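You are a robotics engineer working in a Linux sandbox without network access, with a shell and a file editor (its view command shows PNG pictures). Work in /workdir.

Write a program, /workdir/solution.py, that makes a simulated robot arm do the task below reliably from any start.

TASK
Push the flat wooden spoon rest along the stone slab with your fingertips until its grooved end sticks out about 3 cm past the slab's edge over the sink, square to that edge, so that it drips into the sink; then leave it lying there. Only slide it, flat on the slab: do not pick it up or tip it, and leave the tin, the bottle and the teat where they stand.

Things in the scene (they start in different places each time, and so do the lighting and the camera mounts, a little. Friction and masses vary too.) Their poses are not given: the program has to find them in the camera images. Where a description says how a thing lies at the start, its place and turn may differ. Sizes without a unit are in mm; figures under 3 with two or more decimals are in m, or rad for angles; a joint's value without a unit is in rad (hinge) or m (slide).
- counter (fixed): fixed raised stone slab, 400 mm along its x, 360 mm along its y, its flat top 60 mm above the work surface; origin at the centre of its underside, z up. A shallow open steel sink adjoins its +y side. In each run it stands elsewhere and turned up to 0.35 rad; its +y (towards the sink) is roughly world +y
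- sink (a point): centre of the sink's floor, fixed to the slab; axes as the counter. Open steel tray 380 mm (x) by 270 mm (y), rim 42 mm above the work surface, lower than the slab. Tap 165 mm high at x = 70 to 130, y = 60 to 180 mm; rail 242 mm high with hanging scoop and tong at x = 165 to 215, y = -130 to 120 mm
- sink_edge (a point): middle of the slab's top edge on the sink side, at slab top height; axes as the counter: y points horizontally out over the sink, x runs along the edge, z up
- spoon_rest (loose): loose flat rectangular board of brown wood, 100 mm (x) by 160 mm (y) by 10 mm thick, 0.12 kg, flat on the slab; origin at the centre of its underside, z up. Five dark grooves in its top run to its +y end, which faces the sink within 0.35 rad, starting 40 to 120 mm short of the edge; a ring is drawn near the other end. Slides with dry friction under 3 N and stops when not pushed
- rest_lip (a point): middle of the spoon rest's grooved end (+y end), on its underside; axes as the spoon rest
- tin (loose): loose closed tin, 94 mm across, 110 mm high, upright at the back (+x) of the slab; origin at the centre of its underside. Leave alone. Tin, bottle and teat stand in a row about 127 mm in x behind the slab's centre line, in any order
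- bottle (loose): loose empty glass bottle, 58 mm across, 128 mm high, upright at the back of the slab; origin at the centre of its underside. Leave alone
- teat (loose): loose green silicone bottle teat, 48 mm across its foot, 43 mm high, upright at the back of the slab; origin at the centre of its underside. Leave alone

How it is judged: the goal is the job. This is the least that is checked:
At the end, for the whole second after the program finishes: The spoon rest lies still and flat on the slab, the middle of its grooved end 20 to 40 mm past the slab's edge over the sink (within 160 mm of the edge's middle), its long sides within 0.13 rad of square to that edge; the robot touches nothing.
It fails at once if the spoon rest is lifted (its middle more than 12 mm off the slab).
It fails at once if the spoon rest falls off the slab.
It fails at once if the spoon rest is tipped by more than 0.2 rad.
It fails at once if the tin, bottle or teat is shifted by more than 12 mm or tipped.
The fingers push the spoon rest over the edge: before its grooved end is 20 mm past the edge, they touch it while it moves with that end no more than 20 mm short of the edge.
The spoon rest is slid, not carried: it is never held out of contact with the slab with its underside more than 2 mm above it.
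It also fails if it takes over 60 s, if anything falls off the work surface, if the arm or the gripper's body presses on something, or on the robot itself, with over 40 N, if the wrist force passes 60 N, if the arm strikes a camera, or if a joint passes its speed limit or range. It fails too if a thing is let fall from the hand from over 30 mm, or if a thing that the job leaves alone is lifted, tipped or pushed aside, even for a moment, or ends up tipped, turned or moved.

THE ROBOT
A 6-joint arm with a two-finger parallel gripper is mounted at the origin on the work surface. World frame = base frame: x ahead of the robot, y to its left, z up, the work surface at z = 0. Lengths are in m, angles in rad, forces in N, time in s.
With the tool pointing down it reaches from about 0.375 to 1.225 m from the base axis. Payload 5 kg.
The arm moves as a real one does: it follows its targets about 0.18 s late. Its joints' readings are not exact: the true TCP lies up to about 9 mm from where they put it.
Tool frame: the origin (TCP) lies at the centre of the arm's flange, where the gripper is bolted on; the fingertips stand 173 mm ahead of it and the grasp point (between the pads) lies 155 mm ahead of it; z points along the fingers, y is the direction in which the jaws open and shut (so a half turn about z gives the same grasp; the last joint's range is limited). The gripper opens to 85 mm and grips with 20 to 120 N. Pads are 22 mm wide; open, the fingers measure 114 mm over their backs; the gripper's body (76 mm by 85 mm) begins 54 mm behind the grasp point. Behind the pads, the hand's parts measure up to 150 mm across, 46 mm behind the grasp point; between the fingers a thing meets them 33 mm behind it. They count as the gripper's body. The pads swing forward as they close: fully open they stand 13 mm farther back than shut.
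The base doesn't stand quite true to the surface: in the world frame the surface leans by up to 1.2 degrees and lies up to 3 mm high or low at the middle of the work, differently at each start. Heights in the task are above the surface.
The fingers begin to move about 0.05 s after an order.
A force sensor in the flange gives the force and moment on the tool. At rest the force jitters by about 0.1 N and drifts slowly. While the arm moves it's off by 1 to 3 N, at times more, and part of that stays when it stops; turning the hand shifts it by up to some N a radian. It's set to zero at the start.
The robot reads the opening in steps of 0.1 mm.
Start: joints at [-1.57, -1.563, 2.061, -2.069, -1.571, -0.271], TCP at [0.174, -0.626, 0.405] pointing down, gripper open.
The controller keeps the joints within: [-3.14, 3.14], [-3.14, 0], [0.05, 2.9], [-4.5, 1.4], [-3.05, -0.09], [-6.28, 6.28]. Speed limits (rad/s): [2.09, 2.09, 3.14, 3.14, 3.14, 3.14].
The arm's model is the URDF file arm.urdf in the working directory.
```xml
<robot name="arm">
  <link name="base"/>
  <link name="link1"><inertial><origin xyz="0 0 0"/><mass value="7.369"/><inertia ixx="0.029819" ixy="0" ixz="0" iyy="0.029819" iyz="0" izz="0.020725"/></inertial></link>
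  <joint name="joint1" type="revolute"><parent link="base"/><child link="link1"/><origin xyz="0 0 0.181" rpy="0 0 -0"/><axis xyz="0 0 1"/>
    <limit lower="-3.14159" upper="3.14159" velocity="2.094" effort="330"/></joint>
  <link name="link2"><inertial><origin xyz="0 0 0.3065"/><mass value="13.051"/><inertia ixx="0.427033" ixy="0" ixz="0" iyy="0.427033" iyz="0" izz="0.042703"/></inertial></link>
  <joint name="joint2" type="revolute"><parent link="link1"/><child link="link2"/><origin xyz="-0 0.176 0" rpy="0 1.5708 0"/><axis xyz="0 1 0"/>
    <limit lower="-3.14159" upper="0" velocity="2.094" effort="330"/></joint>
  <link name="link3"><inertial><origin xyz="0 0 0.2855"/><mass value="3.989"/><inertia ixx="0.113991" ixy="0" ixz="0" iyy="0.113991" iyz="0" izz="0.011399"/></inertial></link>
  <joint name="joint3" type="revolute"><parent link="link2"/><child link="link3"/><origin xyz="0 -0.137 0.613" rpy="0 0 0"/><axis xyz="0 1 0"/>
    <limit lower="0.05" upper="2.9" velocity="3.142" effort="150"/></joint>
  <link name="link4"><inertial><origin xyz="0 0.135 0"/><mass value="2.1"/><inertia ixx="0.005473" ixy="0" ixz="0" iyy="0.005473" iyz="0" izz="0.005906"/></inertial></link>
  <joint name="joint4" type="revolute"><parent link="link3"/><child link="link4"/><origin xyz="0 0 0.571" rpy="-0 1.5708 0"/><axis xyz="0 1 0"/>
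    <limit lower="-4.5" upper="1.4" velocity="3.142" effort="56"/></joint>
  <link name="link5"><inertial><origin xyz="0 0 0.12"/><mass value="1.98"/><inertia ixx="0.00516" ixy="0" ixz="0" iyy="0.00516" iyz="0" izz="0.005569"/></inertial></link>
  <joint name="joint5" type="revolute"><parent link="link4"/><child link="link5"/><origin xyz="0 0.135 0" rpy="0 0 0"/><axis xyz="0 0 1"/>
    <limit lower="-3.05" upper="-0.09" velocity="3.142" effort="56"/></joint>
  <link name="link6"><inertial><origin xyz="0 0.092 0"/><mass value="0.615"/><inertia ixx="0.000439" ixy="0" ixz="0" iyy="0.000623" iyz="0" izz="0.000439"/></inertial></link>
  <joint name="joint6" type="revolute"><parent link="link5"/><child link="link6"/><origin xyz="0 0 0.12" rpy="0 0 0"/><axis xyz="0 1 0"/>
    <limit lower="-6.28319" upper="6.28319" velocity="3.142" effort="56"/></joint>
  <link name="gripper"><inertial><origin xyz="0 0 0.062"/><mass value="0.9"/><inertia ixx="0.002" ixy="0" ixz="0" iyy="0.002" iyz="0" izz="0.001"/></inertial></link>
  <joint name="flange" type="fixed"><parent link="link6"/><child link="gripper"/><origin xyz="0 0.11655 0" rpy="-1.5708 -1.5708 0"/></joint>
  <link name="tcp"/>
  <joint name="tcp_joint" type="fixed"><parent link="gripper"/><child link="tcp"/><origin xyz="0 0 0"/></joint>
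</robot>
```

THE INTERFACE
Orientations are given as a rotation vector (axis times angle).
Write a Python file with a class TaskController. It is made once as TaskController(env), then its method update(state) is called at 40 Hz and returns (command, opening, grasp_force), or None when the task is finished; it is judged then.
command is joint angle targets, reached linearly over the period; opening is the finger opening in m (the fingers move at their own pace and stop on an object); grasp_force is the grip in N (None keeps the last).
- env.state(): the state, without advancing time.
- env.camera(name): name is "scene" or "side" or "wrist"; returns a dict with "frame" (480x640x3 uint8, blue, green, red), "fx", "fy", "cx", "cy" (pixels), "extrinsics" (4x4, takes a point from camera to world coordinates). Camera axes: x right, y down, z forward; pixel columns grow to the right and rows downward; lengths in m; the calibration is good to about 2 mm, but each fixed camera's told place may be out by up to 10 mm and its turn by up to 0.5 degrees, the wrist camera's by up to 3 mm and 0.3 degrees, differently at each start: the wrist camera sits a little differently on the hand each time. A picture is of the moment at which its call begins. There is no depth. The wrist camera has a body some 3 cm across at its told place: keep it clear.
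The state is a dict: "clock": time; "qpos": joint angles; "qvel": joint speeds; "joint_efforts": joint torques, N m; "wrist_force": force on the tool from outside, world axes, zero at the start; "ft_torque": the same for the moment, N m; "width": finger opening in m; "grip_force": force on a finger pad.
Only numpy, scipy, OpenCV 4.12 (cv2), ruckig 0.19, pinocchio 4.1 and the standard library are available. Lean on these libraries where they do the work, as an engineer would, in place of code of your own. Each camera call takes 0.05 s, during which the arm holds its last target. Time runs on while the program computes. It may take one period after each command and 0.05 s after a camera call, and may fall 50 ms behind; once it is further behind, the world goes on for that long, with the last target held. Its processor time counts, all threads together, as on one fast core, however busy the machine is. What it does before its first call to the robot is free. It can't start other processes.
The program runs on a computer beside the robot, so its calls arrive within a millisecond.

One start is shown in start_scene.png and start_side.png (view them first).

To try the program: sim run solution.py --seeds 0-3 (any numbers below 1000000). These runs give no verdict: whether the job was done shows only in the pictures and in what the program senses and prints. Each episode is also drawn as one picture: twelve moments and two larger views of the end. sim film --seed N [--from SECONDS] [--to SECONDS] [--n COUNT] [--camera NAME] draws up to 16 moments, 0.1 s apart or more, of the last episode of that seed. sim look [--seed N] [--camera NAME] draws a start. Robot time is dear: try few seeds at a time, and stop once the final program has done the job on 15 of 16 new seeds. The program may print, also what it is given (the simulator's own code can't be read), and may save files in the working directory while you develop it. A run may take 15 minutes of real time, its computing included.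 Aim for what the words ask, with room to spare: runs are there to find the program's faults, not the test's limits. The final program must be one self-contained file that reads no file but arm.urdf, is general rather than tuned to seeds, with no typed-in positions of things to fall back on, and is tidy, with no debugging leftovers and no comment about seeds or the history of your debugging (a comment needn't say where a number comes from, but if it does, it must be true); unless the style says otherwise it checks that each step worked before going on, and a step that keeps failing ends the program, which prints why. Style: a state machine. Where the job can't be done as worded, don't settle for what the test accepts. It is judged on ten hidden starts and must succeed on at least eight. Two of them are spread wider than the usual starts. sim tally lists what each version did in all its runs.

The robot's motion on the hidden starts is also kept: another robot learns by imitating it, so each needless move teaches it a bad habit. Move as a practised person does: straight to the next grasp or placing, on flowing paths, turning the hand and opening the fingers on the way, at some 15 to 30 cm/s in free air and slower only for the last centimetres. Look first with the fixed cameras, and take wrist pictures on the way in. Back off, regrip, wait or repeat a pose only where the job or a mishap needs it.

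View /workdir/start_scene.png

View /workdir/start_side.png

```bash
cd /workdir; ls -la; sim --help; nproc; python3 -V
```

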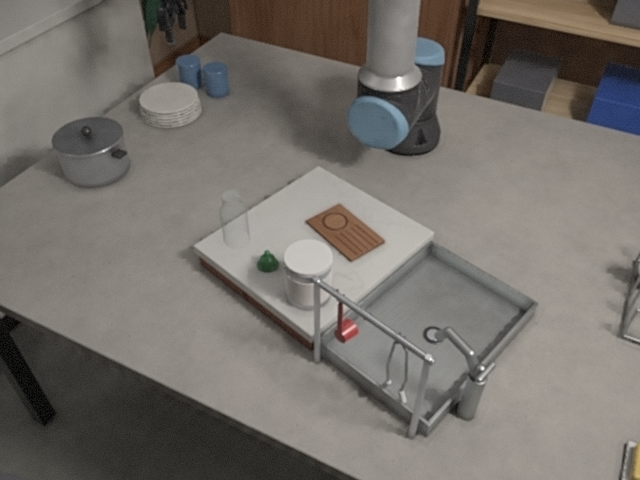

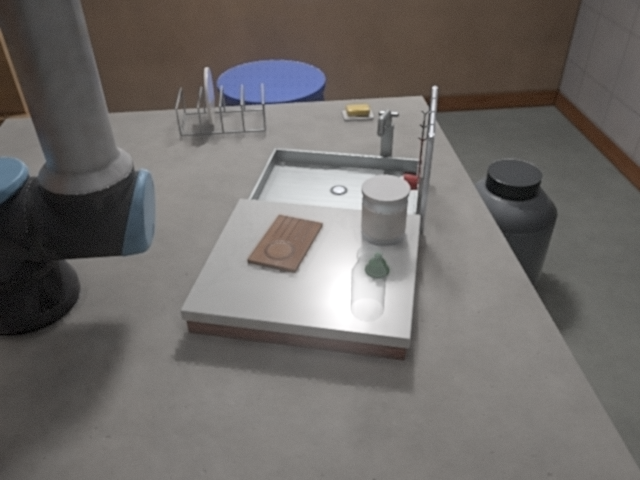

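```text
total 756
drwxr-xr-x  3 agent agent   4096 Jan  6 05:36 .
drwxr-xr-x 23 root  root    4096 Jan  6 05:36 ..
-rw-r--r--  1 agent agent   2856 Jan  1  1970 arm.urdf
drwxr-xr-x  2 agent agent   4096 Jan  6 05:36 pics
-rw-r--r--  1 agent agent 398838 Jan  1  1970 start_scene.png
-rw-r--r--  1 agent agent 354163 Jan  1  1970 start_side.png
usage: sim [-h] {run,look,film,tally} ...

positional arguments:
  {run,look,film,tally}

options:
  -h, --help            show this help message and exit
4
Python 3.13.15
```

```bash
cd /workdir; for c in run look film tally; do sim $c --help; done; ls pics; for s in 1 2 3; do sim look --seed $s; done; ls pics
```

```text
usage: sim run [-h] [--seeds SEEDS] [--film] program

positional arguments:
  program

options:
  -h, --help     show this help message and exit
  --seeds SEEDS
  --film
usage: sim look [-h] [--seed SEED] [--camera CAMERA]

options:
  -h, --help       show this help message and exit
  --seed SEED
  --camera CAMERA
usage: sim film [-h] [--seed SEED] [--from START] [--to STOP] [--n N]
                [--camera CAMERA]

options:
  -h, --help       show this help message and exit
  --seed SEED
  --from START
  --to STOP
  --n N
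  --camera CAMERA
usage: sim tally [-h] [program]

positional arguments:
  program

options:
  -h, --help  show this help message and exit
picture: /workdir/pics/look_1.png
picture: /workdir/pics/look_2.png
picture: /workdir/pics/look_3.png
look_1.png
look_2.png
look_3.png
```

View /workdir/pics/look_1.png

View /workdir/pics/look_2.png

View /workdir/pics/look_3.png

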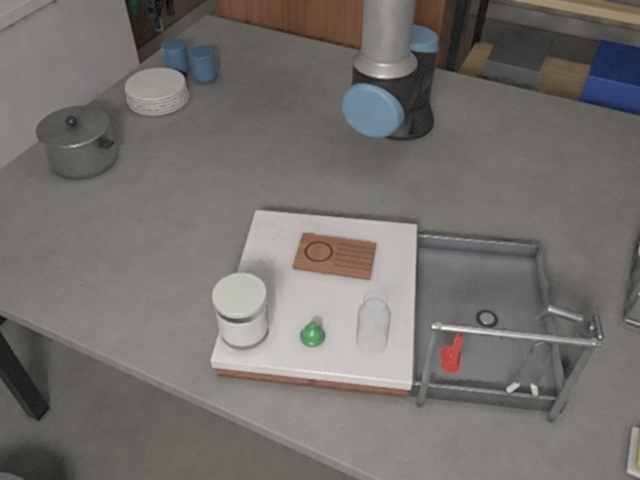

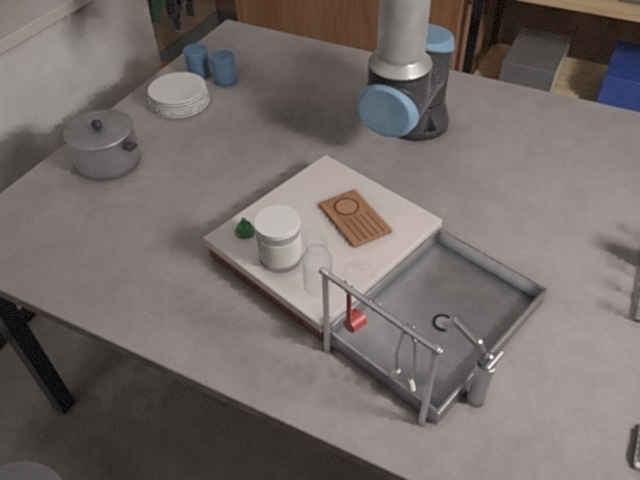

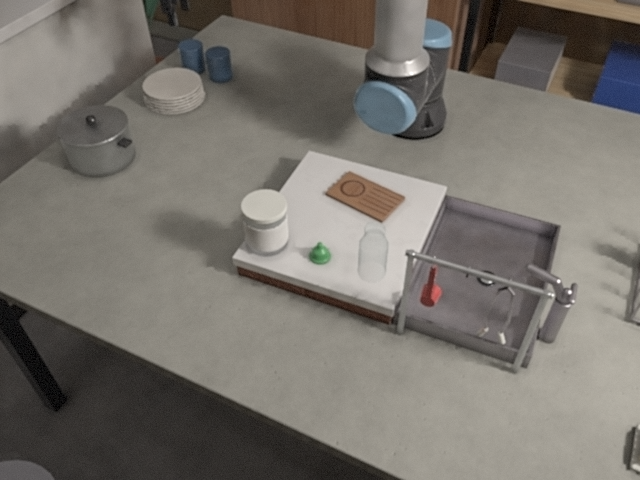

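```bash
cd /workdir; mkdir -p dev data; cat > dev/grab.py <<'E'
import pickle, numpy as np, os, glob
class TaskController:
    def __init__(s, env):
        d={n:env.camera(n) for n in ("scene","side","wrist")}
        d['state']=env.state()
        k=len(glob.glob('/workdir/data/start_*.pkl'))
        import hashlib
        h=hashlib.md5(d['scene']['frame'].tobytes()).hexdigest()[:6]
        pickle.dump(d,open(f'/workdir/data/start_{h}.pkl','wb'))
        np.set_printoptions(precision=4,suppress=True)
        print(h)
        for n in ("scene","side","wrist"):
            print(n,[round(d[n][k],1) for k in('fx','fy','cx','cy')], np.array(d[n]['extrinsics'])[:3].tolist() if 0 else np.array(d[n]['extrinsics'])[:3])
        print(d['state'])
    def update(s,st): return None
E
sim run dev/grab.py --seeds 0-7; ls data pics
```

```text
seed 0: ran (1.45 s)
  peaks (forces smoothed over 0.04 s; joint_speed as a share of its limit): {'wrist_N': 0.03, 'joint_speed': 0.0}
  printed:
    83e017
    scene [604.4, 604.4, 323.8, 246.1] [[-0.4527  0.6461 -0.6145  1.3894]
     [ 0.8914  0.344  -0.2951  0.4211]
     [ 0.0208 -0.6814 -0.7316  1.0253]]
    side [575.6, 575.6, 323.0, 241.1] [[ 0.9922 -0.0705  0.103   0.483 ]
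     [-0.1248 -0.5746  0.8089 -0.9036]
     [ 0.0022 -0.8154 -0.5789  0.7257]]
    wrist [511.1, 511.1, 325.8, 224.1] [[-0.9635 -0.2567 -0.0754  0.2085]
     [-0.2675  0.9251  0.2696 -0.691 ]
     [ 0.0006  0.2799 -0.96    0.3738]]
    {'clock': 0.15, 'qpos': array([-1.57  , -1.5633,  2.0612, -2.0688, -1.5708, -0.271 ]), 'qvel': array([-0.0001,  0.0002,  0.0008,  0.0006, -0.0004,  0.0002]), 'joint_efforts': array([ -0.3301, -41.3876, -41.5145,  -4.1167,   0.0122,  -0.0052]), 'wrist_force': array([-0.0411,  0.157 , -0.0868]), 'ft_torque': array([ 0.0029, -0.0027,  0.0015]), 'grip_force': 0.0, 'width': 0.08537600000000001}
seed 1: ran (1.45 s)
  peaks (forces smoothed over 0.04 s; joint_speed as a share of its limit): {'wrist_N': 0.04, 'joint_speed': 0.0}
  printed:
    8a9b48
    scene [604.4, 604.4, 323.8, 246.1] [[-0.4269  0.6405 -0.6384  1.4096]
     [ 0.9042  0.3133 -0.2902  0.4133]
     [ 0.0141 -0.7011 -0.7129  0.9623]]
    side [575.6, 575.6, 323.0, 241.1] [[ 0.9883 -0.1206  0.0932  0.4948]
     [-0.147  -0.5916  0.7927 -0.8808]
     [-0.0405 -0.7972 -0.6024  0.7508]]
    wrist [511.1, 511.1, 325.8, 224.1] [[-0.9635 -0.2567 -0.0754  0.2085]
     [-0.2675  0.9251  0.2696 -0.691 ]
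     [ 0.0006  0.2799 -0.96    0.3738]]
    {'clock': 0.15, 'qpos': array([-1.57  , -1.5633,  2.0612, -2.0688, -1.5708, -0.271 ]), 'qvel': array([-0.0007,  0.002 , -0.0013,  0.0002, -0.0013, -0.0017]), 'joint_efforts': array([  0.7489, -42.2948, -41.2325,  -4.1033,   0.0458,  -0.0001]), 'wrist_force': array([ 0.1357, -0.0022,  0.054 ]), 'ft_torque': array([ 0.0065, -0.0006,  0.0037]), 'grip_force': 0.0, 'width': 0.08537600000000001}
seed 2: ran (1.45 s)
  peaks (forces smoothed over 0.04 s; joint_speed as a share of its limit): {'wrist_N': 0.04, 'joint_speed': 0.0}
  printed:
    e0c025
    scene [604.4, 604.4, 323.8, 246.1] [[-0.4486  0.6528 -0.6104  1.4035]
     [ 0.8937  0.326  -0.3082  0.4279]
     [-0.0022 -0.6838 -0.7297  1.0082]]
    side [575.6, 575.6, 323.0, 241.1] [[ 0.99   -0.0734  0.1206  0.4771]
     [-0.1404 -0.601   0.7868 -0.8858]
     [ 0.0147 -0.7959 -0.6053  0.7571]]
    wrist [511.1, 511.1, 325.8, 224.1] [[-0.9635 -0.2567 -0.0754  0.2085]
     [-0.2675  0.9251  0.2696 -0.691 ]
     [ 0.0006  0.2799 -0.96    0.3738]]
    {'clock': 0.15, 'qpos': array([-1.57  , -1.5633,  2.0612, -2.0688, -1.5708, -0.271 ]), 'qvel': array([-0.0012,  0.0009,  0.0011, -0.0006,  0.0018, -0.0007]), 'joint_efforts': array([ -0.5996, -41.1767, -41.5648,  -4.1229,  -0.0046,  -0.005 ]), 'wrist_force': array([-0.112 ,  0.0561,  0.0757]), 'ft_torque': array([0.0006, 0.0051, 0.0009]), 'grip_force': 0.0, 'width': 0.08537600000000001}
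seed 3: ran (1.45 s)
  peaks (forces smoothed over 0.04 s; joint_speed as a share of its limit): {'wrist_N': 0.03, 'joint_speed': 0.0}
  printed:
    030e5b
    scene [604.4, 604.4, 323.8, 246.1] [[-0.4467  0.6647 -0.5989  1.3875]
     [ 0.8946  0.3235 -0.3082  0.4215]
     [-0.0111 -0.6735 -0.7391  1.0177]]
    side [575.6, 575.6, 323.0, 241.1] [[ 0.9901 -0.0579  0.1278  0.4477]
     [-0.1373 -0.5883  0.7969 -0.872 ]
     [ 0.0291 -0.8066 -0.5904  0.7257]]
    wrist [511.1, 511.1, 325.8, 224.1] [[-0.9635 -0.2567 -0.0754  0.2085]
     [-0.2675  0.9251  0.2696 -0.691 ]
     [ 0.0006  0.2799 -0.96    0.3738]]
    {'clock': 0.15, 'qpos': array([-1.57  , -1.5633,  2.0612, -2.0688, -1.5708, -0.271 ]), 'qvel': array([-0.0006, -0.0007,  0.0011,  0.0005,  0.0015, -0.0002]), 'joint_efforts': array([ -1.0097, -41.781 , -41.3922,  -4.0945,  -0.0251,   0.0085]), 'wrist_force': array([ 0.0687, -0.075 , -0.1757]), 'ft_torque': array([ 0.0027,  0.0037, -0.0031]), 'grip_force': 0.0, 'width': 0.08537600000000001}
seed 4: ran (1.45 s)
  peaks (forces smoothed over 0.04 s; joint_speed as a share of its limit): {'wrist_N': 0.03, 'joint_speed': 0.0}
  printed:
    b44efa
    scene [604.4, 604.4, 323.8, 246.1] [[-0.434   0.6338 -0.6402  1.4164]
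     [ 0.9009  0.303  -0.3108  0.4547]
     [-0.003  -0.7117 -0.7025  0.9968]]
    side [575.6, 575.6, 323.0, 241.1] [[ 0.9966 -0.0595  0.0574  0.5069]
     [-0.0816 -0.5984  0.797  -0.9074]
     [-0.0131 -0.799  -0.6012  0.7702]]
    wrist [511.1, 511.1, 325.8, 224.1] [[-0.9635 -0.2567 -0.0754  0.2085]
     [-0.2675  0.9251  0.2696 -0.691 ]
     [ 0.0006  0.2799 -0.96    0.3738]]
    {'clock': 0.15, 'qpos': array([-1.57  , -1.5633,  2.0612, -2.0688, -1.5708, -0.271 ]), 'qvel': array([-0.0001, -0.0005, -0.0013,  0.0011, -0.0001, -0.0005]), 'joint_efforts': array([  0.6338, -42.4844, -41.1794,  -4.0911,   0.0443,  -0.0097]), 'wrist_force': array([ 0.1501, -0.0441,  0.2144]), 'ft_torque': array([-0.0024, -0.0007, -0.0004]), 'grip_force': 0.0, 'width': 0.08537600000000001}
seed 5: ran (1.45 s)
  peaks (forces smoothed over 0.04 s; joint_speed as a share of its limit): {'wrist_N': 0.03, 'joint_speed': 0.0}
  printed:
    452776
    scene [604.4, 604.4, 323.8, 246.1] [[-0.4705  0.6334 -0.6144  1.3976]
     [ 0.8819  0.3616 -0.3026  0.4055]
     [ 0.0305 -0.6842 -0.7287  1.0081]]
    side [575.6, 575.6, 323.0, 241.1] [[ 0.9883 -0.1053  0.1103  0.4635]
     [-0.1507 -0.5632  0.8125 -0.8981]
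     [-0.0235 -0.8196 -0.5724  0.7393]]
    wrist [511.1, 511.1, 325.8, 224.1] [[-0.9635 -0.2567 -0.0754  0.2085]
     [-0.2675  0.9251  0.2696 -0.691 ]
     [ 0.0006  0.2799 -0.96    0.3738]]
    {'clock': 0.15, 'qpos': array([-1.57  , -1.5633,  2.0612, -2.0688, -1.5708, -0.271 ]), 'qvel': array([-0.0001,  0.0009,  0.0012,  0.0016, -0.0017, -0.0007]), 'joint_efforts': array([ -0.5449, -40.9428, -41.6543,  -4.1236,   0.0111,  -0.0098]), 'wrist_force': array([-0.2436, -0.2505,  0.1373]), 'ft_torque': array([ 0.    , -0.0022,  0.002 ]), 'grip_force': 0.0, 'width': 0.08537600000000001}
seed 6: ran (1.45 s)
  peaks (forces smoothed over 0.04 s; joint_speed as a share of its limit): {'wrist_N': 0.03, 'joint_speed': 0.0}
  printed:
    4a94c8
    scene [604.4, 604.4, 323.8, 246.1] [[-0.4419  0.6454 -0.623   1.4059]
     [ 0.897   0.3261 -0.2984  0.4265]
     [ 0.0106 -0.6907 -0.7231  1.0027]]
    side [575.6, 575.6, 323.0, 241.1] [[ 0.9951 -0.0458  0.0872  0.4919]
     [-0.0975 -0.5819  0.8074 -0.8938]
     [ 0.0138 -0.8119 -0.5836  0.7505]]
    wrist [511.1, 511.1, 325.8, 224.1] [[-0.9635 -0.2567 -0.0754  0.2085]
     [-0.2675  0.9251  0.2696 -0.691 ]
     [ 0.0006  0.2799 -0.96    0.3738]]
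    {'clock': 0.15, 'qpos': array([-1.57  , -1.5633,  2.0612, -2.0688, -1.5708, -0.271 ]), 'qvel': array([-0.0001,  0.0025, -0.0016,  0.0005,  0.0005, -0.0009]), 'joint_efforts': array([  0.4976, -41.9247, -41.3326,  -4.1055,   0.0382,   0.0099]), 'wrist_force': array([ 0.1681,  0.0246, -0.2187]), 'ft_torque': array([-0.0032, -0.0012, -0.0004]), 'grip_force': 0.0, 'width': 0.08537600000000001}
seed 7: ran (1.45 s)
  peaks (forces smoothed over 0.04 s; joint_speed as a share of its limit): {'wrist_N': 0.03, 'joint_speed': 0.0}
  printed:
    4bef8f
    scene [604.4, 604.4, 323.8, 246.1] [[-0.4347  0.6593 -0.6135  1.3729]
     [ 0.9006  0.3148 -0.2998  0.4026]
     [-0.0046 -0.6828 -0.7306  0.9919]]
    side [575.6, 575.6, 323.0, 241.1] [[ 0.9902 -0.0947  0.1022  0.4563]
     [-0.1383 -0.5767  0.8051 -0.9097]
     [-0.0173 -0.8114 -0.5842  0.7413]]
    wrist [511.1, 511.1, 325.8, 224.1] [[-0.9635 -0.2567 -0.0754  0.2085]
     [-0.2675  0.9251  0.2696 -0.691 ]
     [ 0.0006  0.2799 -0.96    0.3738]]
    {'clock': 0.15, 'qpos': array([-1.57  , -1.5633,  2.0612, -2.0688, -1.5708, -0.271 ]), 'qvel': array([ 0.0004, -0.0013,  0.0004,  0.0009, -0.0012, -0.001 ]), 'joint_efforts': array([ -0.9206, -41.0103, -41.6293,  -4.1376,  -0.0064,  -0.0081]), 'wrist_force': array([-0.111 , -0.0948, -0.2986]), 'ft_torque': array([0.0035, 0.0032, 0.0049]), 'grip_force': 0.0, 'width': 0.08537600000000001}
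8 run
data:
start_030e5b.pkl
start_452776.pkl
start_4a94c8.pkl
start_4bef8f.pkl
start_83e017.pkl
start_8a9b48.pkl
start_b44efa.pkl
start_e0c025.pkl

pics:
look_1.png
look_2.png
look_3.png
```

```bash
cd /workdir; i=0; for h in 83e017 8a9b48 e0c025 030e5b b44efa 452776 4a94c8 4bef8f; do mv data/start_$h.pkl data/s$i.pkl; i=$((i+1)); done
cat > dev/m.py <<'E'
import pickle,cv2,numpy as np
D=[pickle.load(open(f'data/s{i}.pkl','rb')) for i in range(8)]
def bp(c,z,x0=0.25,x1=1.05,y0=-0.45,y1=0.45,r=0.002):
    xs=np.arange(x0,x1,r);ys=np.arange(y1,y0,-r)
    X,Y=np.meshgrid(xs,ys);P=np.stack([X,Y,np.full_like(X,z)],-1)
    T=np.array(c['extrinsics']);p=(P-T[:3,3])@T[:3,:3]
    return cv2.remap(c['frame'],(p[...,0]/p[...,2]*c['fx']+c['cx']).astype('f4'),(p[...,1]/p[...,2]*c['fy']+c['cy']).astype('f4'),cv2.INTER_LINEAR)
rows=[np.hstack([bp(d[n],0.06) for d in D[k:k+4]]) for k in (0,4) for n in('scene','side')]
cv2.imwrite('pics/a.png',np.vstack(rows))
cv2.imwrite('pics/b.png',D[0]['wrist']['frame'])
E
python3 dev/m.py
```

View /workdir/pics/a.png

View /workdir/pics/b.png

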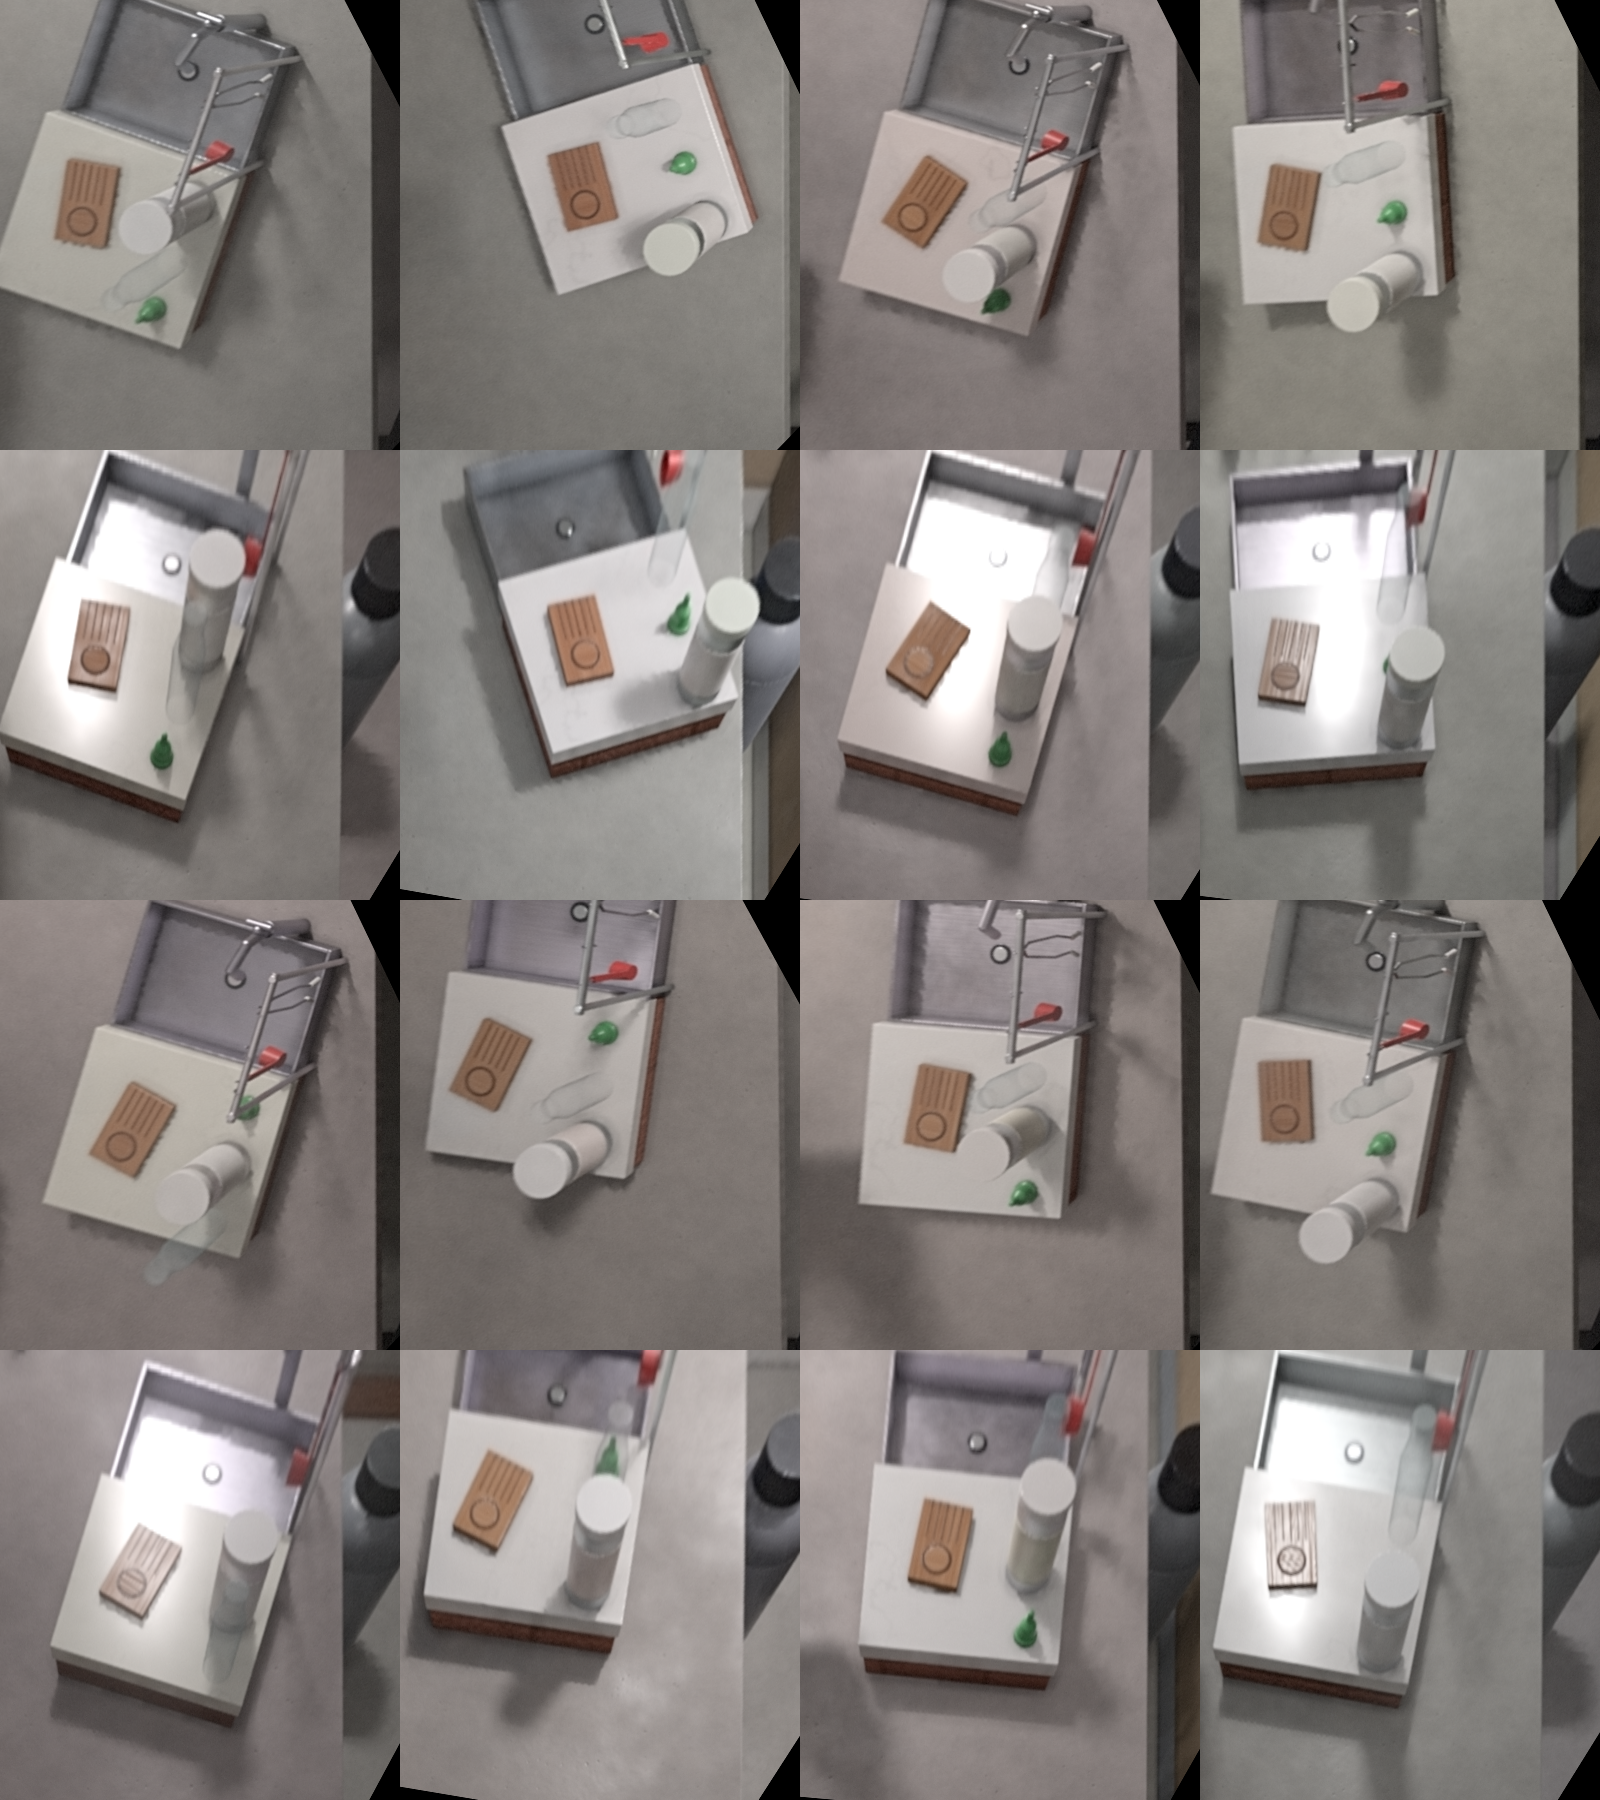

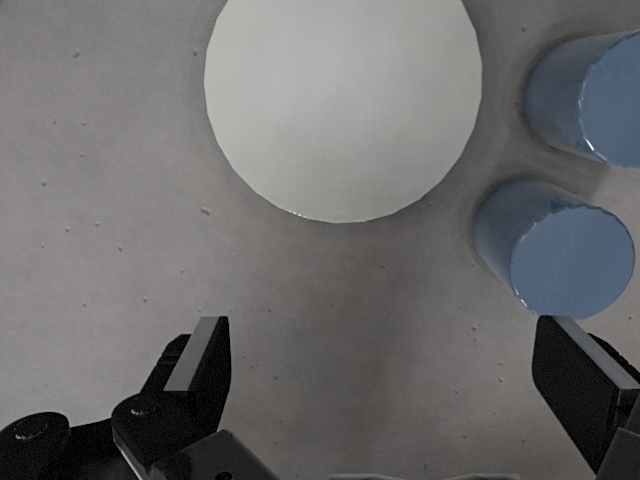

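```bash
cd /workdir; cat > dev/m.py <<'E'
import pickle,cv2,numpy as np
D=[pickle.load(open(f'data/s{i}.pkl','rb')) for i in range(8)]
t=[cv2.resize(D[i]['scene']['frame'][150:400,180:480],None,fx=3,fy=3,interpolation=cv2.INTER_CUBIC) for i in (0,1,5,6)]
cv2.imwrite('pics/a.png',np.vstack([np.hstack(t[:2]),np.hstack(t[2:])]))
E
python3 dev/m.py
```

View /workdir/pics/a.png

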